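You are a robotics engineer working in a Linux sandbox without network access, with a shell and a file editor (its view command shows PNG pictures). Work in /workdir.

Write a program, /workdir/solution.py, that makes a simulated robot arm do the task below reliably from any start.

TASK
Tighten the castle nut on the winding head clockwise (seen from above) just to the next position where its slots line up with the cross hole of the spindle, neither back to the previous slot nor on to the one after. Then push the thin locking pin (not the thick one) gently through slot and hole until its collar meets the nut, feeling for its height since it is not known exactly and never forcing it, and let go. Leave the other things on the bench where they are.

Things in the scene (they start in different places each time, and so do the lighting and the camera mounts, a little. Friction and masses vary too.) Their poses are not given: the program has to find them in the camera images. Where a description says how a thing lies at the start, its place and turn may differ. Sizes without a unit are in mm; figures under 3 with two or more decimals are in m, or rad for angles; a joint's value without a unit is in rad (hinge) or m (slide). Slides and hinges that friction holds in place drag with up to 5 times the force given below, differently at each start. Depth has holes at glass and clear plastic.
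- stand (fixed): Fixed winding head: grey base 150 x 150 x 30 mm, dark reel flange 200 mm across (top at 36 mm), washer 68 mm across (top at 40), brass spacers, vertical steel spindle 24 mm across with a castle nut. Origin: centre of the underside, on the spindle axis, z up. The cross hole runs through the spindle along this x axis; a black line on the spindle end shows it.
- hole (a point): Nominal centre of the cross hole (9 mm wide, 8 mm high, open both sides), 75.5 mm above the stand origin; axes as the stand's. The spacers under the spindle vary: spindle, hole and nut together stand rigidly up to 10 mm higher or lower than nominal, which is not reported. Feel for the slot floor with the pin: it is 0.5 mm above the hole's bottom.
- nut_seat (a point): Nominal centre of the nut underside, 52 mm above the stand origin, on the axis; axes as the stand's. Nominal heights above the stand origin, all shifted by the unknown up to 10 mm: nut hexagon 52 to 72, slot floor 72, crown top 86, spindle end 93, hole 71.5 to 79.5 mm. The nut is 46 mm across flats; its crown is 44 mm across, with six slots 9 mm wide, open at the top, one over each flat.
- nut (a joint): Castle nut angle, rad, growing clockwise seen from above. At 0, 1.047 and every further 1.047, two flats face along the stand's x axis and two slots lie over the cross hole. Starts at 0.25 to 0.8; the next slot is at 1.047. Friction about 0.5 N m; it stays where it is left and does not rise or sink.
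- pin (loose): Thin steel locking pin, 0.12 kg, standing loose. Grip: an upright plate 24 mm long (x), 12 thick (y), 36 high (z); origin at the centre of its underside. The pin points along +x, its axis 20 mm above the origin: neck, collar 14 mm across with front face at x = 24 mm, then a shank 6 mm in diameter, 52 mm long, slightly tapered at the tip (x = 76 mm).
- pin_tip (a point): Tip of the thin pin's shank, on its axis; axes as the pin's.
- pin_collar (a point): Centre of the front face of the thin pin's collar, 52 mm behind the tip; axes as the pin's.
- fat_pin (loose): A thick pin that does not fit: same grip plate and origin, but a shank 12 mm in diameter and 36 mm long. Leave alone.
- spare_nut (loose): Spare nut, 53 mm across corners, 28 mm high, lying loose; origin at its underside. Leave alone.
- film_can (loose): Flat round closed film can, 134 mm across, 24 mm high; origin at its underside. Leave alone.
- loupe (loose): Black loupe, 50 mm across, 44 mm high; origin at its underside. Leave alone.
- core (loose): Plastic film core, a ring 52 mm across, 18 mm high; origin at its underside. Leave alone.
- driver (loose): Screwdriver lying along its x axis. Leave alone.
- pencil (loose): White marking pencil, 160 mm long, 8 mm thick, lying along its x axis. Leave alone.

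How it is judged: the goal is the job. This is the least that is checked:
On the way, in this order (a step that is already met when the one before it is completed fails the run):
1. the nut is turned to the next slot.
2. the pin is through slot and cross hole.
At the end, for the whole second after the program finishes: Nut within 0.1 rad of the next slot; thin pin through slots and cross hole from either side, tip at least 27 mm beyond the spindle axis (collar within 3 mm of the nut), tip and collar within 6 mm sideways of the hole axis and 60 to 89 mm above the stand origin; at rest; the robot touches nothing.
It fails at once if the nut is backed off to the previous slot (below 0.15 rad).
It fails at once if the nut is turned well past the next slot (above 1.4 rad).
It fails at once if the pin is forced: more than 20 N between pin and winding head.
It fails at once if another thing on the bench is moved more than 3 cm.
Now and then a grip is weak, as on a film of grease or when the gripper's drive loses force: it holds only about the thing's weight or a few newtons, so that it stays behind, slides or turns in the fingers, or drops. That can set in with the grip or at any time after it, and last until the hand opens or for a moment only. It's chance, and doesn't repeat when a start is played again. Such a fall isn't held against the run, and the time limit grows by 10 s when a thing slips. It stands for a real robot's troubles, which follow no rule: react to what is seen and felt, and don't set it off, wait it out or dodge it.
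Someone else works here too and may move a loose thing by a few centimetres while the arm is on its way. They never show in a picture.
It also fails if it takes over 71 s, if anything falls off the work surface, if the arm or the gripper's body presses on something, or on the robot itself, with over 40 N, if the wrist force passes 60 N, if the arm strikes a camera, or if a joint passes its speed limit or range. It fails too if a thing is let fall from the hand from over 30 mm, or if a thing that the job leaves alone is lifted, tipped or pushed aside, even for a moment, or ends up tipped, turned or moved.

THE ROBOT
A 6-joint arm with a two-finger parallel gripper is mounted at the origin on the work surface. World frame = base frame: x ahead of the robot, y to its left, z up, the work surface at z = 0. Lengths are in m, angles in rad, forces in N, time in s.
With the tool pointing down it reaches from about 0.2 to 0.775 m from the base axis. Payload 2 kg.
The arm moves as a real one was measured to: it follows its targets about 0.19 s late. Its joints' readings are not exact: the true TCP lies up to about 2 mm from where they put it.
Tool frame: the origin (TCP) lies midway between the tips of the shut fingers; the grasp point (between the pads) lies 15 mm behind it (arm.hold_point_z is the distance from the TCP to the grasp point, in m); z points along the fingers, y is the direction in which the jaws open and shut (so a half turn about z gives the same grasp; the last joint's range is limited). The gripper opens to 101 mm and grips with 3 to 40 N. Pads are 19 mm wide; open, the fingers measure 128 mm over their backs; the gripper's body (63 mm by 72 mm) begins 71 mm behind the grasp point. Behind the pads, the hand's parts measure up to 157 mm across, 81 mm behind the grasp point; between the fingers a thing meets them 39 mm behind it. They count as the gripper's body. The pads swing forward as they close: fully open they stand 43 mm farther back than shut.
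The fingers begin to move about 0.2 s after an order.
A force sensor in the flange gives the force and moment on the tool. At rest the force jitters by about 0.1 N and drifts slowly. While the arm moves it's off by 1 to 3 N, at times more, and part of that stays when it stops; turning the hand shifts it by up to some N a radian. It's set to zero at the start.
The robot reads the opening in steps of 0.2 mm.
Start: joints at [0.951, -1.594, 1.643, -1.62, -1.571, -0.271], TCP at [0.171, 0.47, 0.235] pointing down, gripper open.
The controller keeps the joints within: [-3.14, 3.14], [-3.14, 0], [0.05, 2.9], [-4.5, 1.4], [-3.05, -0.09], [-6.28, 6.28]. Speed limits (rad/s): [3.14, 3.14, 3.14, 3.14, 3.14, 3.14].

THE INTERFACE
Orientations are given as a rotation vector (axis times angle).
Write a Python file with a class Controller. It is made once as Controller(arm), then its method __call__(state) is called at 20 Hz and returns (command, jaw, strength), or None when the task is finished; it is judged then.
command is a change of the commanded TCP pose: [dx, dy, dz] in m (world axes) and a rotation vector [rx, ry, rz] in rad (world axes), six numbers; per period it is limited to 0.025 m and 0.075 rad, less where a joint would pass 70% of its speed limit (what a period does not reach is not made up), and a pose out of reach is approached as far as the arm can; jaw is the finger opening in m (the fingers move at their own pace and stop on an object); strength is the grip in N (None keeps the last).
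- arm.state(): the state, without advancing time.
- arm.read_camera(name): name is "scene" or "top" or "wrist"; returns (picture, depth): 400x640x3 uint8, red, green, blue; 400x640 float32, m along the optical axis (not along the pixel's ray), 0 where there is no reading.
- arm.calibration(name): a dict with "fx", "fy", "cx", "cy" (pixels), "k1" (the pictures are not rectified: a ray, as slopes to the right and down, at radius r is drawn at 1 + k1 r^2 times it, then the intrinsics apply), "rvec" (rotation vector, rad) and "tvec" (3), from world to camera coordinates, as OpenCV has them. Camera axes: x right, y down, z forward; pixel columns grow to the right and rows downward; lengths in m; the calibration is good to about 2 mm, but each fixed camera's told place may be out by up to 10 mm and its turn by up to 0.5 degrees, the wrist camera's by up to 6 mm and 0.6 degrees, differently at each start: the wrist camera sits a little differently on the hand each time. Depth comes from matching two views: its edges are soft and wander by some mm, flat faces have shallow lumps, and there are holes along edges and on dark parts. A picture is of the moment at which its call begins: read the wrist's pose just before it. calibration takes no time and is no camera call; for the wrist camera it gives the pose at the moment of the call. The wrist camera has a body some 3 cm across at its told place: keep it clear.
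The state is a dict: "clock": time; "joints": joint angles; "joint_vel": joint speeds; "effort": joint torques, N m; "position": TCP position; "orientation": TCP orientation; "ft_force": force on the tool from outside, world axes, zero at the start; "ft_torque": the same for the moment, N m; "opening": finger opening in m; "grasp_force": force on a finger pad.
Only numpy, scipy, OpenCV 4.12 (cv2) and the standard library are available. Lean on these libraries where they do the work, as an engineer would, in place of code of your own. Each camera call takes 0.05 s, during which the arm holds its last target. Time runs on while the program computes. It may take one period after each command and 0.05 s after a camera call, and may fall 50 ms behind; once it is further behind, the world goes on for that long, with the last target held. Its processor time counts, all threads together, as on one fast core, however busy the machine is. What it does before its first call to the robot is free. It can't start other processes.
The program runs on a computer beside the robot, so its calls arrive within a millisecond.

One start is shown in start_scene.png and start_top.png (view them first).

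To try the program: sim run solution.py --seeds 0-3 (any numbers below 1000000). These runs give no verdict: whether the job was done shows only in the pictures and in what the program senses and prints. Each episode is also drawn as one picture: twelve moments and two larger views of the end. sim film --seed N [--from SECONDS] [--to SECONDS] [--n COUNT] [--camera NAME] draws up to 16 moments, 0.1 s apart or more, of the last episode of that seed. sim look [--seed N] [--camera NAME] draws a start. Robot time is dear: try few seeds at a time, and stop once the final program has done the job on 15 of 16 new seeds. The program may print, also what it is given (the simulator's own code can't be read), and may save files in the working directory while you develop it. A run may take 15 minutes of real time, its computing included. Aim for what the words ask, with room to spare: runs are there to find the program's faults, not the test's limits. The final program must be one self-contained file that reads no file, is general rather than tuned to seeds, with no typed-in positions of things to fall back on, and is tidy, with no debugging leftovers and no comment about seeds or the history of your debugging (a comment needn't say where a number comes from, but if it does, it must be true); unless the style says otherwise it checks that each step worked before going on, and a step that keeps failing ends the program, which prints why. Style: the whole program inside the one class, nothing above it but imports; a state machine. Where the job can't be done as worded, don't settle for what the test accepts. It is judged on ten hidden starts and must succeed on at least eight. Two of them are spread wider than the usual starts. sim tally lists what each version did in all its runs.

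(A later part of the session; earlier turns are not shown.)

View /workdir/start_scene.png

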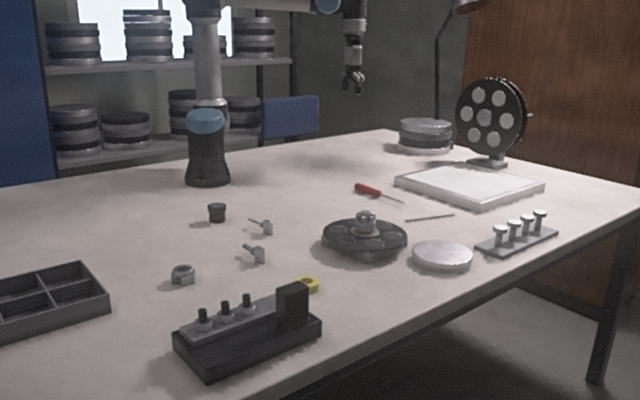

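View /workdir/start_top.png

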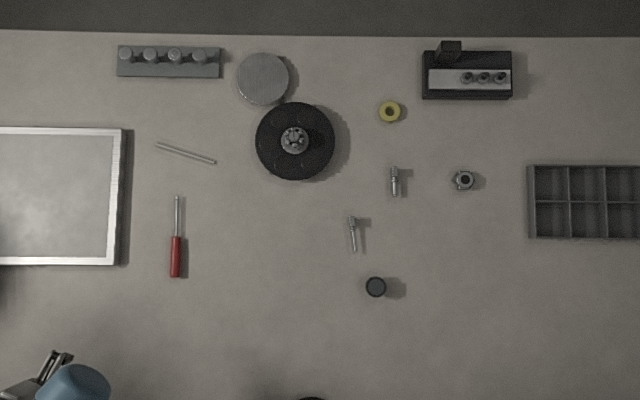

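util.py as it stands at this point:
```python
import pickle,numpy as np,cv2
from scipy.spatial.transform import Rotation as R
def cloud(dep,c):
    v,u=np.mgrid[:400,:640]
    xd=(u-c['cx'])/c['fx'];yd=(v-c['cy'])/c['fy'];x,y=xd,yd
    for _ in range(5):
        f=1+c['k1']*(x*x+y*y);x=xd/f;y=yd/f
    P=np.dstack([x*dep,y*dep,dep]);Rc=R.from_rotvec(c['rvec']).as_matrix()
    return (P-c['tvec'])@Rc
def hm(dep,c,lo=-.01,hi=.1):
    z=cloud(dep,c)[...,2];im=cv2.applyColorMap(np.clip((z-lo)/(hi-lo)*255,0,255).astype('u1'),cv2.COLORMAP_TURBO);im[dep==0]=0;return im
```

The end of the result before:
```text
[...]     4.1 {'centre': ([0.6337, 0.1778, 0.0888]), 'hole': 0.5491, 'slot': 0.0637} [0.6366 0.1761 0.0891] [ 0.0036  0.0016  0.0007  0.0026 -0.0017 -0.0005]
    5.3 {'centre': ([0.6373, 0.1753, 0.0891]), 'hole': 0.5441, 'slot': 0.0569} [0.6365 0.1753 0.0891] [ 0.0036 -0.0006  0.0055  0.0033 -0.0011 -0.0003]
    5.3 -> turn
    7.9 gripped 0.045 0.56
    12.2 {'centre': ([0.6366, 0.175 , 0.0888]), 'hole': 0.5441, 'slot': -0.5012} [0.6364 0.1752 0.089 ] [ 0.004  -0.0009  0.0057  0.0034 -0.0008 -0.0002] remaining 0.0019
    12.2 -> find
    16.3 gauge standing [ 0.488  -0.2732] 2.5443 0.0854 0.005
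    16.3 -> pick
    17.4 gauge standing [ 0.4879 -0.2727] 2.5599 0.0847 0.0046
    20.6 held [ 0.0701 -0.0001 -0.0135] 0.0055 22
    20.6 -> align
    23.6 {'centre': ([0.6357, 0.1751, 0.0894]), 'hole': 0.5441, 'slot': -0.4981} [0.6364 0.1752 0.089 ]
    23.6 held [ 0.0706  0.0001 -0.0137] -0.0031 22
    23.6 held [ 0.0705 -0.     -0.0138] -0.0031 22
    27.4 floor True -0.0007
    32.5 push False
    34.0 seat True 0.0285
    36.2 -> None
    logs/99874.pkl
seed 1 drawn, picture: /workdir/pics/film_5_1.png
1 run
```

```bash
cd /workdir; cat > tr.py <<'E'
import pickle,sys,numpy as np
from scipy.spatial.transform import Rotation as R
np.set_printoptions(precision=2,suppress=True,linewidth=200,floatmode='fixed',sign=' ')
sh,log=pickle.load(open('logs/%s.pkl'%sys.argv[1],'rb'));a,b,k=float(sys.argv[2]),float(sys.argv[3]),int(sys.argv[4])
L=[l for l in log if a<=l[0]['clock']<=b];p0=L[0][0]['position']
for st,pose,name,jaw in L[::k]:
    M=R.from_euler('z',-pose[3]);y=R.from_rotvec(st['orientation']).as_euler('ZYX')[0]
    print('%.2f'%st['clock'],name,'p',M.apply(st['position']-p0)*1e3,'cmd',M.apply(pose[:3]-p0)*1e3,'yaw %.3f %.3f'%(y,pose[3]),'F',M.apply(st['ft_force']),'T',M.apply(st['ft_torque']),'op %.1f g %.0f'%(st['opening']*1e3,st['grasp_force']))
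E
python3 tr.py 99874 6.6 11 2; python3 tr.py 99874 18.4 20 3;python3 tr.py 99874 25 29 1; python3 tr.py 99874 29 35.5 3
python3 -c "
from util import *
sh,log=pickle.load(open('logs/99874.pkl','rb'))
print([s['tag'] for s in sh])
o=[cv2.resize(s['im'][:260,200:400,::-1],None,fx=2,fy=2,interpolation=cv2.INTER_CUBIC) for s in sh[-8:]]
cv2.imwrite('m.png',np.vstack([np.hstack(o[:4]),np.hstack(o[4:])]))"
```

View /workdir/pics/film_5_1.png

View /workdir/m.png

```text
6.60 turn p [ 0.00  0.00  0.00] cmd [ 0.01  0.01 -0.04] yaw -0.467 -0.467 F [-6.36 -1.08  0.31] T [-0.01  0.02 -0.06] op 72.0 g 0
6.70 turn p [ 0.01  0.02 -0.01] cmd [ 0.01  0.01 -0.04] yaw -0.467 -0.467 F [-6.40 -1.27  0.36] T [ 0.00  0.02 -0.05] op 72.0 g 0
6.80 turn p [ 0.00  0.03 -0.01] cmd [ 0.01  0.01 -0.04] yaw -0.467 -0.467 F [-6.46 -1.18  0.20] T [-0.01  0.03 -0.05] op 72.0 g 0
6.90 turn p [ 0.01  0.02 -0.03] cmd [ 0.01  0.01 -0.04] yaw -0.467 -0.467 F [-6.46 -1.23  0.38] T [-0.01  0.02 -0.05] op 72.0 g 0
7.00 turn p [ 0.01  0.01 -0.03] cmd [ 0.01  0.01 -0.04] yaw -0.467 -0.467 F [-6.31 -1.07  0.15] T [ 0.01  0.01 -0.05] op 60.6 g 0
7.10 turn p [ 0.01  0.02 -0.03] cmd [ 0.01  0.01 -0.04] yaw -0.467 -0.467 F [-6.21 -1.20  0.16] T [ 0.01  0.02 -0.04] op 47.9 g 0
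7.20 turn p [ 0.11 -0.57  0.37] cmd [-0.02 -0.04  0.03] yaw -0.467 -0.467 F [-9.91 -8.15  8.18] T [-2.26  1.17 -0.03] op 45.0 g 38
7.30 turn p [ 0.10 -0.56  0.37] cmd [-0.05 -0.09  0.10] yaw -0.467 -0.467 F [-9.62 -7.76  7.56] T [-2.15  1.07 -0.03] op 45.0 g 38
7.40 turn p [ 0.09 -0.58  0.38] cmd [-0.07 -0.13  0.16] yaw -0.467 -0.467 F [-8.92 -7.16  6.83] T [-2.00  0.91 -0.02] op 45.0 g 38
7.50 turn p [ 0.08 -0.61  0.38] cmd [-0.09 -0.16  0.20] yaw -0.467 -0.467 F [-8.64 -6.61  6.09] T [-1.83  0.72 -0.02] op 45.0 g 38
7.60 turn p [ 0.07 -0.61  0.40] cmd [-0.10 -0.19  0.24] yaw -0.467 -0.467 F [-8.03 -6.12  5.18] T [-1.68  0.57 -0.02] op 45.0 g 38
7.70 turn p [ 0.06 -0.63  0.40] cmd [-0.10 -0.22  0.27] yaw -0.467 -0.467 F [-7.47 -5.83  4.46] T [-1.54  0.43 -0.00] op 45.0 g 38
7.80 turn p [ 0.06 -0.64  0.41] cmd [-0.10 -0.24  0.29] yaw -0.467 -0.467 F [-7.37 -5.48  4.24] T [-1.44  0.33 -0.01] op 45.0 g 38
7.90 turn p [ 0.07 -0.64  0.42] cmd [-0.10 -0.26  0.30] yaw -0.467 -0.486 F [-6.96 -5.31  3.58] T [-1.35  0.23 -0.01] op 45.0 g 38
8.00 turn p [ 0.08 -0.65  0.41] cmd [-0.08 -0.27  0.32] yaw -0.469 -0.525 F [-6.42 -5.36  3.55] T [-1.32  0.10  0.44] op 45.0 g 38
8.10 turn p [ 0.12 -0.65  0.43] cmd [-0.06 -0.29  0.33] yaw -0.488 -0.563 F [-5.91 -5.80  3.38] T [-1.36 -0.07  0.96] op 45.0 g 38
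8.20 turn p [ 0.14 -0.67  0.41] cmd [-0.04 -0.31  0.34] yaw -0.518 -0.602 F [-5.61 -5.08  2.63] T [-1.33 -0.14  0.97] op 45.0 g 38
8.30 turn p [ 0.16 -0.65  0.44] cmd [-0.02 -0.32  0.34] yaw -0.554 -0.641 F [-5.57 -6.01  3.09] T [-1.31 -0.19  0.96] op 45.0 g 38
8.40 turn p [ 0.18 -0.66  0.43] cmd [ 0.00 -0.33  0.35] yaw -0.591 -0.679 F [-5.20 -5.63  2.75] T [-1.30 -0.23  0.96] op 45.0 g 38
8.50 turn p [ 0.22 -0.65  0.43] cmd [ 0.02 -0.34  0.35] yaw -0.630 -0.718 F [-5.07 -5.73  2.71] T [-1.28 -0.27  0.95] op 45.0 g 38
8.60 turn p [ 0.23 -0.66  0.44] cmd [ 0.03 -0.34  0.35] yaw -0.668 -0.756 F [-5.77 -5.74  2.40] T [-1.27 -0.29  0.95] op 45.0 g 38
8.70 turn p [ 0.26 -0.66  0.43] cmd [ 0.05 -0.34  0.35] yaw -0.707 -0.795 F [-5.04 -6.29  2.37] T [-1.27 -0.33  0.95] op 45.0 g 38
8.80 turn p [ 0.28 -0.66  0.41] cmd [ 0.07 -0.34  0.35] yaw -0.745 -0.834 F [-5.14 -6.09  2.45] T [-1.26 -0.38  0.95] op 45.0 g 38
8.90 turn p [ 0.31 -0.65  0.43] cmd [ 0.08 -0.34  0.36] yaw -0.784 -0.872 F [-4.96 -6.68  2.74] T [-1.26 -0.41  0.94] op 45.0 g 38
9.00 turn p [ 0.34 -0.65  0.41] cmd [ 0.10 -0.34  0.36] yaw -0.822 -0.911 F [-4.79 -6.45  2.34] T [-1.27 -0.44  0.95] op 45.0 g 38
9.10 turn p [ 0.37 -0.64  0.43] cmd [ 0.11 -0.33  0.36] yaw -0.861 -0.950 F [-4.16 -6.75  2.51] T [-1.26 -0.50  0.94] op 45.0 g 38
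9.20 turn p [ 0.40 -0.62  0.44] cmd [ 0.12 -0.33  0.37] yaw -0.900 -0.988 F [-4.38 -6.28  3.20] T [-1.27 -0.54  0.94] op 45.0 g 38
9.30 turn p [ 0.42 -0.62  0.43] cmd [ 0.14 -0.32  0.38] yaw -0.938 -1.027 F [-5.01 -6.20  2.64] T [-1.25 -0.56  0.94] op 45.0 g 38
9.40 turn p [ 0.41 -0.64  0.41] cmd [ 0.14 -0.32  0.38] yaw -0.977 -1.027 F [-4.87 -6.81  2.16] T [-1.28 -0.55  0.93] op 45.0 g 38
9.50 turn p [ 0.41 -0.64  0.43] cmd [ 0.14 -0.32  0.38] yaw -1.006 -1.027 F [-4.25 -6.43  2.52] T [-1.28 -0.57  0.93] op 45.0 g 38
9.60 turn p [ 0.42 -0.63  0.47] cmd [ 0.14 -0.32  0.39] yaw -1.018 -1.027 F [-4.79 -6.16  2.94] T [-1.28 -0.55  0.92] op 45.0 g 38
9.70 turn p [ 0.42 -0.64  0.43] cmd [ 0.14 -0.32  0.39] yaw -1.023 -1.027 F [-4.71 -6.17  3.01] T [-1.28 -0.56  0.92] op 45.0 g 38
9.80 turn p [ 0.41 -0.64  0.44] cmd [ 0.14 -0.32  0.40] yaw -1.025 -1.027 F [-4.82 -6.53  3.09] T [-1.27 -0.56  0.92] op 45.0 g 38
9.90 turn p [ 0.44 -0.65  0.43] cmd [ 0.14 -0.32  0.41] yaw -1.026 -1.027 F [-4.75 -6.45  2.86] T [-1.25 -0.57  0.90] op 45.0 g 38
10.00 turn p [ 0.40 -0.65  0.43] cmd [ 0.14 -0.32  0.41] yaw -1.026 -1.027 F [-4.80 -6.39  2.63] T [-1.24 -0.57  0.91] op 45.0 g 38
10.10 turn p [ 0.41 -0.64  0.44] cmd [ 0.14 -0.32  0.41] yaw -1.026 -1.027 F [-4.90 -6.46  2.47] T [-1.23 -0.58  0.91] op 45.0 g 38
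10.20 turn p [ 0.42 -0.65  0.43] cmd [ 0.14 -0.32  0.41] yaw -1.026 -1.027 F [-4.57 -6.33  2.69] T [-1.22 -0.57  0.91] op 45.0 g 38
10.30 turn p [ 0.17 -0.56  0.20] cmd [ 0.14 -0.32  0.41] yaw -1.027 -1.027 F [-6.57 -3.45  0.71] T [-0.02  0.07 -0.08] op 50.0 g 0
10.40 turn p [ 0.15 -0.33  0.41] cmd [ 0.14 -0.32  0.41] yaw -1.027 -1.027 F [-6.65 -3.46  0.86] T [-0.03  0.03 -0.09] op 62.8 g 0
10.50 turn p [ 0.12 -0.33  0.40] cmd [ 0.14 -0.32  0.41] yaw -1.027 -1.027 F [-6.57 -3.57  0.76] T [-0.02  0.03 -0.09] op 71.9 g 0
10.60 turn p [ 0.14 -0.33  0.43] cmd [ 0.14 -0.32  0.41] yaw -1.027 -1.027 F [-6.42 -3.45  0.66] T [-0.02  0.02 -0.09] op 72.0 g 0
10.70 turn p [ 0.15 -0.33  0.43] cmd [ 0.14 -0.32  0.41] yaw -1.027 -1.027 F [-6.54 -3.44  0.78] T [-0.01  0.03 -0.08] op 72.0 g 0
10.80 turn p [ 0.13 -0.34  0.42] cmd [ 0.14 -0.32  7.02] yaw -1.027 -1.027 F [-6.56 -3.56  0.61] T [-0.01  0.02 -0.10] op 72.0 g 0
10.90 turn p [ 0.08 -0.45  1.55] cmd [ 0.14 -0.32 22.78] yaw -1.027 -1.027 F [-6.47 -3.17 -0.15] T [-0.01  0.04 -0.08] op 72.0 g 0
11.00 turn p [ 0.06 -0.52  8.02] cmd [ 0.14 -0.32 41.59] yaw -1.027 -1.027 F [-6.03 -3.63 -1.27] T [-0.01  0.04 -0.09] op 72.0 g 0
18.40 pick p [ 0.00  0.00  0.00] cmd [-0.01 -0.02 -0.12] yaw 2.560 2.560 F [ 1.07 -4.89  0.75] T [-0.03 -0.01 -0.07] op 34.0 g 0
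18.60 pick p [ 0.00 -0.02 -0.11] cmd [-0.01 -0.02 -0.12] yaw 2.560 2.560 F [ 1.50 -4.72  0.80] T [-0.03 -0.01 -0.07] op 34.0 g 0
18.75 pick p [ 0.01 -0.03 -0.13] cmd [-0.01 -0.02 -0.12] yaw 2.560 2.560 F [ 1.19 -4.70  0.78] T [-0.03 -0.01 -0.08] op 22.6 g 0
18.90 pick p [-0.19  0.03  0.11] cmd [-0.01 -0.02 -0.12] yaw 2.560 2.560 F [ 1.35 -4.73  3.95] T [-0.05 -0.09 -0.08] op 10.9 g 36
19.05 pick p [-0.18  0.02  0.09] cmd [-0.01 -0.02 -0.12] yaw 2.560 2.560 F [ 1.50 -4.98  3.56] T [-0.05 -0.10 -0.07] op 10.9 g 36
19.20 pick p [-0.19  0.02  0.11] cmd [-0.01 -0.02 -0.12] yaw 2.560 2.560 F [ 1.47 -4.72  3.64] T [-0.05 -0.10 -0.07] op 10.9 g 36
19.35 pick p [-0.19  0.02  0.10] cmd [-0.01 -0.02 -0.12] yaw 2.560 2.560 F [ 1.53 -4.82  3.55] T [-0.05 -0.10 -0.07] op 10.9 g 36
19.50 pick p [-0.21  0.01  0.13] cmd [-0.01 -0.02  7.51] yaw 2.560 2.560 F [ 1.46 -4.69  3.41] T [-0.05 -0.06 -0.07] op 10.9 g 36
19.65 pick p [ 0.35 -0.06  3.90] cmd [-0.01 -0.02 38.64] yaw 2.560 2.560 F [ 2.06 -4.82 -1.93] T [-0.03 -0.02 -0.07] op 10.9 g 35
19.80 pick p [ 0.07 -0.03 24.69] cmd [-0.01 -0.02 76.21] yaw 2.560 2.560 F [ 0.45 -5.21 -2.28] T [-0.03  0.01 -0.09] op 10.9 g 35
19.95 pick p [-0.53  0.06 57.72] cmd [ -0.01  -0.02 100.90] yaw 2.560 2.560 F [ 1.67 -5.29 -1.50] T [-0.02  0.01 -0.07] op 10.9 g 35
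25.00 align p [ 0.00  0.00  0.00] cmd [ 0.09 -0.04 -0.09] yaw 0.544 0.544 F [-2.14  0.48 -0.43] T [ 0.01 -0.02  0.00] op 10.9 g 35
25.10 align p [-0.00  0.01 -0.13] cmd [ 0.09 -0.04 -0.09] yaw 0.544 0.544 F [-2.08  0.59 -0.50] T [ 0.00 -0.01 -0.01] op 10.9 g 35
25.15 align p [ 0.01  0.01 -0.16] cmd [ 0.09 -0.04 -0.09] yaw 0.544 0.544 F [-2.18  0.57 -0.34] T [-0.01 -0.01 -0.00] op 10.9 g 35
25.20 align p [ 0.01 -0.01 -0.16] cmd [ 0.09 -0.04 -0.09] yaw 0.544 0.544 F [-2.06  0.61 -0.40] T [ 0.00 -0.02 -0.00] op 10.9 g 35
25.25 align p [ 0.02 -0.01 -0.17] cmd [ 0.09 -0.04 -0.19] yaw 0.544 0.544 F [-1.95  0.62 -0.32] T [ 0.01 -0.01 -0.00] op 10.9 g 35
25.30 align p [ 0.02 -0.00 -0.18] cmd [ 0.09 -0.04 -0.29] yaw 0.544 0.544 F [-2.07  0.70 -0.35] T [-0.01 -0.00  0.01] op 10.9 g 35
25.35 align p [ 0.01  0.01 -0.19] cmd [ 0.09 -0.04 -0.39] yaw 0.544 0.544 F [-2.20  0.50 -0.40] T [-0.00 -0.01  0.00] op 10.9 g 35
25.40 align p [ 0.04  0.02 -0.21] cmd [ 0.09 -0.04 -0.48] yaw 0.544 0.544 F [-2.09  0.66 -0.27] T [ 0.00 -0.01 -0.00] op 10.9 g 35
25.45 align p [ 0.02 -0.01 -0.28] cmd [ 0.09 -0.04 -0.58] yaw 0.544 0.544 F [-2.06  0.55 -0.31] T [ 0.00 -0.02 -0.01] op 10.9 g 35
25.50 align p [ 0.03  0.01 -0.35] cmd [ 0.09 -0.04 -0.68] yaw 0.544 0.544 F [-2.18  0.61 -0.52] T [-0.00 -0.00  0.00] op 10.9 g 35
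25.55 align p [ 0.02 -0.00 -0.45] cmd [ 0.09 -0.04 -0.78] yaw 0.544 0.544 F [-2.08  0.57 -0.79] T [-0.00 -0.01  0.00] op 10.9 g 35
25.60 align p [ 0.02 -0.02 -0.53] cmd [ 0.09 -0.04 -0.88] yaw 0.544 0.544 F [-1.96  0.78 -0.28] T [ 0.00 -0.01  0.01] op 10.9 g 35
25.65 align p [ 0.02  0.01 -0.64] cmd [ 0.09 -0.04 -0.98] yaw 0.544 0.544 F [-1.97  0.69 -0.51] T [ 0.00 -0.01 -0.00] op 10.9 g 35
25.70 align p [ 0.01 -0.01 -0.73] cmd [ 0.09 -0.04 -1.07] yaw 0.544 0.544 F [-1.78  0.58 -0.51] T [ 0.01 -0.00  0.01] op 10.9 g 35
25.75 align p [ 0.03 -0.00 -0.80] cmd [ 0.09 -0.04 -1.17] yaw 0.544 0.544 F [-1.78  0.68 -0.46] T [-0.01 -0.01 -0.01] op 10.9 g 35
25.80 align p [ 0.01  0.00 -0.93] cmd [ 0.09 -0.04 -1.27] yaw 0.544 0.544 F [-1.85  0.70 -0.39] T [ 0.00 -0.02  0.00] op 10.9 g 35
25.85 align p [ 0.02 -0.00 -1.01] cmd [ 0.09 -0.04 -1.37] yaw 0.544 0.544 F [-1.57  0.74 -0.49] T [ 0.00 -0.00  0.01] op 10.9 g 35
25.90 align p [ 0.02 -0.00 -1.12] cmd [ 0.09 -0.04 -1.47] yaw 0.544 0.544 F [-1.88  0.94 -0.39] T [ 0.00 -0.02  0.01] op 10.9 g 35
25.95 align p [ 0.02 -0.00 -1.22] cmd [ 0.09 -0.04 -1.57] yaw 0.544 0.544 F [-1.67  0.88 -0.25] T [ 0.00 -0.00  0.01] op 10.9 g 35
26.00 align p [ 0.01  0.01 -1.31] cmd [ 0.09 -0.04 -1.66] yaw 0.544 0.544 F [-1.83  0.67 -0.38] T [ 0.00 -0.02  0.01] op 10.9 g 35
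26.05 align p [ 0.02  0.01 -1.41] cmd [ 0.09 -0.04 -1.76] yaw 0.544 0.544 F [-1.71  0.40 -0.43] T [-0.01 -0.01  0.01] op 10.9 g 35
26.10 align p [ 0.02  0.02 -1.50] cmd [ 0.09 -0.04 -1.86] yaw 0.544 0.544 F [-1.99  0.50 -0.60] T [-0.01 -0.01 -0.00] op 10.9 g 35
26.15 align p [ 0.03  0.00 -1.60] cmd [ 0.09 -0.04 -1.96] yaw 0.544 0.544 F [-2.07  0.69 -0.72] T [-0.00 -0.01  0.00] op 10.9 g 35
26.20 align p [ 0.03  0.01 -1.69] cmd [ 0.09 -0.04 -2.06] yaw 0.544 0.544 F [-1.97  0.85 -0.66] T [ 0.00 -0.00  0.00] op 10.9 g 35
26.25 align p [ 0.02  0.01 -1.79] cmd [ 0.09 -0.04 -2.16] yaw 0.544 0.544 F [-1.87  0.62 -0.80] T [-0.00 -0.01  0.00] op 10.9 g 35
26.30 align p [ 0.02  0.00 -1.90] cmd [ 0.09 -0.04 -2.25] yaw 0.544 0.544 F [-2.03  0.57 -0.60] T [ 0.01 -0.01 -0.01] op 10.9 g 35
26.35 align p [-0.00  0.00 -2.03] cmd [ 0.09 -0.04 -2.35] yaw 0.544 0.544 F [-1.92  0.48 -0.61] T [ 0.00  0.00  0.01] op 10.9 g 35
26.40 align p [ 0.01  0.01 -2.10] cmd [ 0.09 -0.04 -2.45] yaw 0.544 0.544 F [-1.86  0.63 -0.75] T [ 0.01 -0.01 -0.01] op 10.9 g 35
26.45 align p [ 0.00  0.01 -2.19] cmd [ 0.09 -0.04 -2.55] yaw 0.544 0.544 F [-2.24  0.58 -0.67] T [ 0.01 -0.01 -0.01] op 10.9 g 35
26.50 align p [ 0.01 -0.01 -2.28] cmd [ 0.09 -0.04 -2.65] yaw 0.544 0.544 F [-2.08  0.68 -0.91] T [ 0.01  0.00  0.01] op 10.9 g 35
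26.55 align p [ 0.00  0.00 -2.41] cmd [ 0.09 -0.04 -2.75] yaw 0.544 0.544 F [-2.25  0.40 -0.75] T [ 0.01 -0.00 -0.01] op 10.9 g 35
26.60 align p [ 0.01  0.00 -2.49] cmd [ 0.09 -0.04 -2.84] yaw 0.544 0.544 F [-2.06  0.61 -0.73] T [-0.01 -0.01  0.01] op 10.9 g 35
26.65 align p [ 0.02 -0.01 -2.58] cmd [ 0.09 -0.04 -2.94] yaw 0.544 0.544 F [-2.18  0.45 -0.44] T [-0.00  0.00 -0.00] op 10.9 g 35
26.70 align p [ 0.02  0.00 -2.70] cmd [ 0.09 -0.04 -3.04] yaw 0.544 0.544 F [-2.15  0.57 -0.63] T [ 0.00 -0.01 -0.00] op 10.9 g 35
26.75 align p [ 0.01 -0.01 -2.78] cmd [ 0.09 -0.04 -3.14] yaw 0.544 0.544 F [-2.32  0.46 -0.68] T [ 0.01 -0.01 -0.00] op 10.9 g 35
26.80 align p [ 0.01  0.00 -2.89] cmd [ 0.09 -0.04 -3.24] yaw 0.544 0.544 F [-2.43  0.37 -0.40] T [-0.00 -0.02 -0.01] op 10.9 g 35
26.85 align p [ 0.01  0.00 -2.99] cmd [ 0.09 -0.04 -3.34] yaw 0.544 0.544 F [-2.22  0.50 -0.36] T [ 0.00 -0.00 -0.00] op 10.9 g 35
26.90 align p [ 0.03 -0.01 -3.06] cmd [ 0.09 -0.04 -3.43] yaw 0.544 0.544 F [-2.06  0.60 -0.34] T [-0.00 -0.01 -0.01] op 10.9 g 35
26.95 align p [ 0.02  0.01 -3.18] cmd [ 0.09 -0.04 -3.53] yaw 0.544 0.544 F [-2.15  0.54 -0.60] T [-0.00 -0.01  0.01] op 10.9 g 35
27.00 align p [ 0.02 -0.00 -3.28] cmd [ 0.09 -0.04 -3.63] yaw 0.544 0.544 F [-2.19  0.35 -0.33] T [ 0.01 -0.01 -0.01] op 10.9 g 35
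27.05 align p [ 0.03 -0.02 -3.34] cmd [ 0.09 -0.04 -3.73] yaw 0.544 0.544 F [-2.35  0.67  0.18] T [ 0.01 -0.01 -0.00] op 10.9 g 35
27.10 align p [ 0.06 -0.01 -3.42] cmd [ 0.09 -0.04 -3.83] yaw 0.544 0.544 F [-2.45  0.40  0.08] T [ 0.01  0.00  0.00] op 10.9 g 35
27.15 align p [ 0.08 -0.05 -3.49] cmd [ 0.09 -0.04 -3.93] yaw 0.544 0.544 F [-2.66  0.32  0.43] T [ 0.02  0.00  0.00] op 10.9 g 35
27.20 align p [ 0.09 -0.05 -3.56] cmd [ 0.09 -0.04 -4.02] yaw 0.544 0.544 F [-2.58  0.37  0.76] T [ 0.01 -0.01 -0.01] op 10.9 g 35
27.25 align p [ 0.12 -0.06 -3.63] cmd [ 0.09 -0.04 -4.12] yaw 0.544 0.544 F [-2.72  0.50  1.07] T [ 0.02  0.00 -0.00] op 10.9 g 35
27.30 align p [ 0.11 -0.05 -3.71] cmd [ 0.09 -0.04 -4.22] yaw 0.544 0.544 F [-2.68  0.50  1.08] T [ 0.02 -0.00  0.00] op 10.9 g 35
27.35 align p [ 0.15 -0.09 -3.77] cmd [ 0.09 -0.04 -2.97] yaw 0.544 0.544 F [-2.89  0.48  1.81] T [ 0.02  0.01 -0.00] op 10.9 g 35
27.40 align p [ 0.15 -0.09 -3.85] cmd [ 0.09 -0.04 -2.97] yaw 0.544 0.544 F [-2.63  0.59  1.62] T [ 0.01  0.00 -0.00] op 10.9 g 35
27.45 align p [ 0.14 -0.10 -3.79] cmd [ 0.09 -0.04 -2.97] yaw 0.544 0.544 F [-2.40  0.51  0.91] T [-0.01 -0.07 -0.01] op 10.9 g 35
27.50 align p [ 0.14 -0.08 -3.57] cmd [ 0.09 -0.04 -2.97] yaw 0.544 0.544 F [-2.60  0.52  0.25] T [ 0.00 -0.08 -0.00] op 10.9 g 35
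27.55 align p [ 0.13 -0.06 -3.36] cmd [ 0.09 -0.04 -2.97] yaw 0.544 0.544 F [-2.37  0.41 -0.44] T [-0.00 -0.05 -0.00] op 10.9 g 35
27.60 align p [ 0.09 -0.02 -3.25] cmd [ 0.09 -0.04 -2.97] yaw 0.544 0.544 F [-2.38  0.48 -0.81] T [ 0.00 -0.02 -0.01] op 10.9 g 35
27.65 align p [ 0.06 -0.01 -3.18] cmd [ 0.09 -0.04 -2.97] yaw 0.544 0.544 F [-2.50  0.54 -1.18] T [ 0.00  0.00 -0.01] op 10.9 g 35
27.70 align p [ 0.05 -0.01 -3.13] cmd [ 0.09 -0.04 -2.97] yaw 0.544 0.544 F [-2.39  0.45 -0.99] T [ 0.00 -0.00 -0.00] op 10.9 g 35
27.75 align p [ 0.02  0.01 -3.12] cmd [ 0.09 -0.04 -2.97] yaw 0.544 0.544 F [-2.37  0.63 -0.86] T [ 0.00 -0.01 -0.01] op 10.9 g 35
27.80 align p [ 0.02 -0.02 -3.08] cmd [ 0.09 -0.04 -2.97] yaw 0.544 0.544 F [-2.34  0.61 -1.12] T [ 0.01  0.00 -0.01] op 10.9 g 35
27.85 align p [ 0.01 -0.00 -3.07] cmd [ 0.09 -0.04 -2.97] yaw 0.544 0.544 F [-2.34  0.80 -0.91] T [-0.00 -0.01  0.00] op 10.9 g 35
27.95 align p [ 0.01  0.03 -3.07] cmd [ 0.09 -0.04 -2.97] yaw 0.544 0.544 F [-2.44  0.68 -1.06] T [ 0.01  0.00  0.00] op 10.9 g 35
28.00 align p [ 0.02  0.01 -3.07] cmd [ 0.09 -0.04 -2.97] yaw 0.544 0.544 F [-2.45  0.61 -0.78] T [-0.00  0.00 -0.00] op 10.9 g 35
28.05 align p [ 0.02 -0.00 -3.05] cmd [ 0.09 -0.04 -2.97] yaw 0.544 0.544 F [-2.16  0.56 -0.90] T [ 0.00  0.00 -0.00] op 10.9 g 35
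28.10 align p [ 0.02  0.00 -3.05] cmd [ 0.59 -0.04 -2.97] yaw 0.544 0.544 F [-2.26  0.55 -0.78] T [ 0.01 -0.00 -0.00] op 10.9 g 35
28.15 align p [ 0.03  0.01 -3.06] cmd [ 1.09 -0.04 -2.97] yaw 0.544 0.544 F [-2.15  0.65 -0.82] T [-0.00 -0.00 -0.01] op 10.9 g 35
28.20 align p [ 0.08  0.01 -3.05] cmd [ 1.59 -0.04 -2.97] yaw 0.544 0.544 F [-2.25  0.69 -0.94] T [ 0.01  0.00 -0.00] op 10.9 g 35
28.25 align p [ 0.27 -0.00 -3.05] cmd [ 2.09 -0.04 -2.97] yaw 0.544 0.544 F [-2.48  0.46 -1.02] T [ 0.01  0.01  0.00] op 10.9 g 35
28.30 align p [ 0.55 -0.01 -3.06] cmd [ 2.59 -0.04 -2.97] yaw 0.544 0.544 F [-2.19  0.45 -1.04] T [-0.00  0.01 -0.00] op 10.9 g 35
28.35 align p [ 0.94 -0.01 -3.05] cmd [ 3.09 -0.04 -2.97] yaw 0.544 0.544 F [-2.21  0.27 -0.86] T [ 0.00 -0.00 -0.02] op 10.9 g 35
28.40 align p [ 1.36  0.00 -3.04] cmd [ 3.59 -0.04 -2.97] yaw 0.544 0.544 F [-2.30  0.06 -1.05] T [-0.00  0.00 -0.01] op 10.9 g 35
28.45 align p [ 1.80 -0.01 -3.06] cmd [ 4.09 -0.04 -2.97] yaw 0.544 0.544 F [-2.70  0.21 -0.86] T [ 0.00  0.00 -0.01] op 10.9 g 35
28.50 align p [ 2.28  0.01 -3.06] cmd [ 4.59 -0.04 -2.97] yaw 0.544 0.544 F [-2.49  0.22 -0.69] T [ 0.01  0.00 -0.02] op 10.9 g 35
28.55 align p [ 2.78 -0.01 -3.04] cmd [ 5.09 -0.04 -2.97] yaw 0.544 0.544 F [-2.94  0.28 -1.06] T [-0.00  0.01 -0.01] op 10.9 g 35
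28.60 align p [ 3.26 -0.03 -3.05] cmd [ 5.59 -0.04 -2.97] yaw 0.544 0.544 F [-2.63  0.14 -0.94] T [-0.00  0.00 -0.01] op 10.9 g 35
28.65 align p [ 3.75  0.01 -3.06] cmd [ 6.09 -0.04 -2.97] yaw 0.544 0.544 F [-3.02  0.50 -1.05] T [ 0.00  0.00 -0.01] op 10.9 g 35
28.70 align p [ 4.25  0.00 -3.06] cmd [ 6.59 -0.04 -2.97] yaw 0.544 0.544 F [-2.74  0.48 -1.55] T [-0.00  0.01 -0.00] op 10.9 g 35
28.75 align p [ 4.75  0.01 -3.07] cmd [ 7.09 -0.04 -2.97] yaw 0.544 0.544 F [-2.74  0.50 -1.24] T [ 0.01  0.00 -0.01] op 10.9 g 35
28.80 align p [ 5.24  0.00 -3.07] cmd [ 7.59 -0.04 -2.97] yaw 0.544 0.544 F [-2.66  0.56 -1.05] T [-0.00  0.00 -0.01] op 10.9 g 35
28.85 align p [ 5.74 -0.01 -3.06] cmd [ 8.09 -0.04 -2.97] yaw 0.544 0.544 F [-2.71  0.66 -1.41] T [ 0.01  0.01 -0.00] op 10.9 g 35
28.90 align p [ 6.26  0.01 -3.07] cmd [ 8.59 -0.04 -2.97] yaw 0.544 0.544 F [-2.36  0.91 -1.35] T [ 0.01  0.01  0.00] op 10.9 g 35
28.95 align p [ 6.74 -0.01 -3.07] cmd [ 9.09 -0.04 -2.97] yaw 0.544 0.544 F [-2.38  0.93 -1.54] T [ 0.01  0.02  0.00] op 10.9 g 35
29.00 align p [ 7.24 -0.02 -3.06] cmd [ 9.59 -0.04 -2.97] yaw 0.544 0.544 F [-2.11  0.88 -1.02] T [ 0.01 -0.00 -0.00] op 10.9 g 35
29.00 align p [ 0.00  0.00  0.00] cmd [ 2.35 -0.02  0.09] yaw 0.544 0.544 F [-2.11  0.88 -1.02] T [ 0.01 -0.00 -0.00] op 10.9 g 35
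29.15 align p [ 1.50  0.02 -0.01] cmd [ 3.85 -0.02  0.09] yaw 0.544 0.544 F [-1.84  1.03 -1.39] T [ 0.02  0.01  0.00] op 10.9 g 35
29.30 align p [ 3.00  0.02 -0.01] cmd [ 5.35 -0.02  0.09] yaw 0.544 0.544 F [-2.71  1.21 -1.22] T [ 0.00 -0.00  0.00] op 10.9 g 35
29.45 align p [ 4.51  0.04 -0.01] cmd [ 6.85 -0.02  0.09] yaw 0.544 0.544 F [-2.79  0.81 -1.01] T [ 0.00 -0.00 -0.00] op 10.9 g 35
29.60 align p [ 6.00  0.02 -0.01] cmd [ 8.35 -0.02  0.09] yaw 0.544 0.544 F [-2.41  0.74 -0.66] T [ 0.01 -0.01  0.00] op 10.9 g 35
29.75 align p [ 7.52  0.01 -0.00] cmd [ 9.85 -0.02  0.09] yaw 0.544 0.544 F [-2.88  0.60 -0.86] T [ 0.00  0.00  0.00] op 10.9 g 35
29.90 align p [ 9.00 -0.00 -0.01] cmd [11.35 -0.02  0.09] yaw 0.544 0.544 F [-2.75  0.63 -1.34] T [ 0.00  0.01  0.00] op 10.9 g 35
30.05 align p [10.50  0.02 -0.02] cmd [12.85 -0.02  0.09] yaw 0.544 0.544 F [-3.39  0.77 -0.64] T [ 0.00 -0.00 -0.00] op 10.9 g 35
30.20 align p [12.00  0.01 -0.01] cmd [14.35 -0.02  0.09] yaw 0.544 0.544 F [-2.94  1.09 -1.24] T [ 0.01  0.01 -0.00] op 10.9 g 35
30.35 align p [ 13.51   0.01   0.01] cmd [15.85 -0.02  0.09] yaw 0.544 0.544 F [-2.61  1.00 -1.00] T [ 0.01  0.01  0.00] op 10.9 g 35
30.50 align p [ 15.01   0.02   0.01] cmd [17.35 -0.02  0.09] yaw 0.544 0.544 F [-1.94  1.28 -0.94] T [ 0.00  0.01  0.01] op 10.9 g 35
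30.65 align p [16.50  0.03 -0.02] cmd [18.85 -0.02  0.09] yaw 0.544 0.544 F [-2.33  1.22 -0.79] T [ 0.01  0.00  0.01] op 10.9 g 35
30.80 align p [ 18.02   0.03   0.00] cmd [20.35 -0.02  0.09] yaw 0.544 0.544 F [-2.43  0.91 -0.77] T [ 0.01  0.00  0.00] op 10.9 g 35
30.95 align p [19.49  0.02 -0.01] cmd [21.85 -0.02  0.09] yaw 0.544 0.544 F [-2.46  0.70 -1.10] T [ 0.01  0.00 -0.00] op 10.9 g 35
31.10 align p [21.00  0.01 -0.01] cmd [23.35 -0.02  0.09] yaw 0.544 0.544 F [-2.44  0.59 -1.21] T [ 0.00  0.01  0.00] op 10.9 g 35
31.25 align p [ 22.51   0.02   0.01] cmd [24.85 -0.02  0.09] yaw 0.544 0.544 F [-2.68  0.88 -0.91] T [ 0.00  0.00 -0.00] op 10.9 g 35
31.40 align p [ 24.00   0.01   0.00] cmd [26.35 -0.02  0.09] yaw 0.544 0.544 F [-3.10  0.52 -0.85] T [ 0.00 -0.00 -0.01] op 10.9 g 35
31.55 align p [25.51  0.01 -0.00] cmd [27.85 -0.02  0.09] yaw 0.544 0.544 F [-3.26  0.51 -0.83] T [-0.00  0.01 -0.00] op 10.9 g 35
31.70 align p [27.01 -0.00  0.00] cmd [29.35 -0.02  0.09] yaw 0.544 0.544 F [-3.41  1.06 -0.87] T [ 0.01  0.00  0.00] op 10.9 g 35
31.85 align p [28.50 -0.00 -0.01] cmd [30.85 -0.02  0.09] yaw 0.544 0.544 F [-3.31  1.34 -0.76] T [ 0.00  0.01  0.01] op 10.9 g 35
32.00 align p [29.99  0.01 -0.01] cmd [32.35 -0.02  0.09] yaw 0.544 0.544 F [-2.85  1.13 -0.90] T [ 0.01  0.00 -0.00] op 10.9 g 35
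32.15 align p [31.49  0.01 -0.01] cmd [33.85 -0.02  0.09] yaw 0.544 0.544 F [-3.13  0.98 -1.06] T [-0.00 -0.00  0.01] op 10.9 g 35
32.30 align p [32.95  0.03 -0.02] cmd [33.85 -0.02  0.09] yaw 0.544 0.544 F [-3.12  0.72 -0.82] T [ 0.00 -0.02 -0.01] op 10.9 g 35
32.45 align p [33.57  0.01 -0.01] cmd [33.85 -0.02  0.09] yaw 0.544 0.544 F [-3.02  1.10 -0.79] T [ 0.01 -0.01  0.00] op 10.9 g 35
32.60 align p [33.74  0.01 -0.00] cmd [33.85 -0.02  0.09] yaw 0.544 0.544 F [-3.19  1.02 -0.81] T [ 0.00 -0.00 -0.01] op 10.9 g 35
32.75 align p [33.80 -0.00  0.00] cmd [34.29 -0.02  0.09] yaw 0.544 0.544 F [-3.41  1.01 -0.65] T [ 0.00  0.00 -0.00] op 10.9 g 35
32.90 align p [34.04 -0.00 -0.02] cmd [34.74 -0.02  0.09] yaw 0.544 0.544 F [-3.04  1.14 -0.72] T [ 0.01  0.00  0.00] op 10.9 g 35
33.05 align p [ 34.48   0.02   0.01] cmd [35.18 -0.02  0.09] yaw 0.544 0.544 F [-3.22  0.92 -0.39] T [ 0.01  0.00 -0.00] op 10.9 g 35
33.20 align p [34.89  0.02 -0.01] cmd [35.62 -0.02  0.09] yaw 0.544 0.544 F [-3.37  0.88 -0.48] T [ 0.01  0.01  0.00] op 10.9 g 35
33.35 align p [35.32  0.01 -0.01] cmd [36.07 -0.02  0.09] yaw 0.544 0.544 F [-3.34  1.00 -0.76] T [ 0.01  0.00  0.01] op 10.9 g 35
33.50 align p [35.77  0.00 -0.01] cmd [36.51 -0.02  0.09] yaw 0.544 0.544 F [-3.33  1.04 -0.66] T [ 0.01  0.01 -0.01] op 10.9 g 35
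33.65 align p [36.22  0.02 -0.02] cmd [36.96 -0.02  0.09] yaw 0.544 0.544 F [-3.47  1.07 -0.72] T [ 0.01  0.01  0.00] op 10.9 g 35
33.80 align p [36.65  0.00 -0.02] cmd [37.40 -0.02  0.09] yaw 0.544 0.544 F [-3.23  0.88 -0.75] T [ 0.01  0.03 -0.01] op 10.9 g 35
33.95 align p [36.81  0.01 -0.11] cmd [37.85 -0.02  0.09] yaw 0.544 0.544 F [-6.84  1.00  0.32] T [ 0.04  1.08  0.01] op 10.9 g 35
34.10 align p [36.86 -0.04 -0.15] cmd [36.84 -0.02  0.09] yaw 0.544 0.544 F [-8.32  1.27  0.98] T [ 0.10  1.58 -0.00] op 10.9 g 36
34.25 align p [36.71 -0.05 -0.10] cmd [36.84 -0.02  0.09] yaw 0.544 0.544 F [-4.93  0.50 -0.68] T [-0.10  0.55 -0.01] op 10.9 g 35
34.40 align p [36.69 -0.00 -0.07] cmd [36.84 -0.02  0.09] yaw 0.544 0.544 F [-4.12  0.53 -1.09] T [-0.06  0.30  0.01] op 10.9 g 35
34.60 align p [36.67  0.00 -0.07] cmd [36.84 -0.02  0.09] yaw 0.544 0.544 F [-3.87  0.63 -0.82] T [-0.05  0.23 -0.02] op 10.9 g 35
34.75 align p [36.83 -0.03  0.07] cmd [36.84 -0.02  0.09] yaw 0.544 0.544 F [-3.30  0.77  0.05] T [ 0.00  0.01 -0.01] op 22.3 g 0
34.90 align p [36.86 -0.02  0.11] cmd [36.84 -0.02  0.09] yaw 0.544 0.544 F [-3.17  0.71 -0.06] T [ 0.00  0.01 -0.01] op 34.0 g 0
35.05 align p [36.83 -0.03  0.08] cmd [36.84 -0.02  0.09] yaw 0.544 0.544 F [-3.40  0.71 -0.12] T [ 0.01  0.00  0.00] op 34.0 g 0
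35.20 align p [36.83 -0.02  0.08] cmd [36.84 -0.02  0.09] yaw 0.544 0.544 F [-3.18  0.61 -0.01] T [ 0.01  0.01  0.00] op 34.0 g 0
35.35 align p [ 36.78   0.02   0.34] cmd [36.84 -0.02 16.01] yaw 0.544 0.544 F [-3.22  0.59 -0.58] T [-0.00  0.00 -0.01] op 34.0 g 0
35.50 align p [ 36.63   0.09   8.90] cmd [36.84 -0.02 45.57] yaw 0.544 0.544 F [-2.26 -0.03 -1.06] T [ 0.01  0.01  0.00] op 34.0 g 0
['survey', 'inspect', 'inspect', 'inspect', 'turn', 'find', 'pick', 'pick', 'pick', 'align', 'align', 'align', 'align', 'align', 'align', 'align']
```

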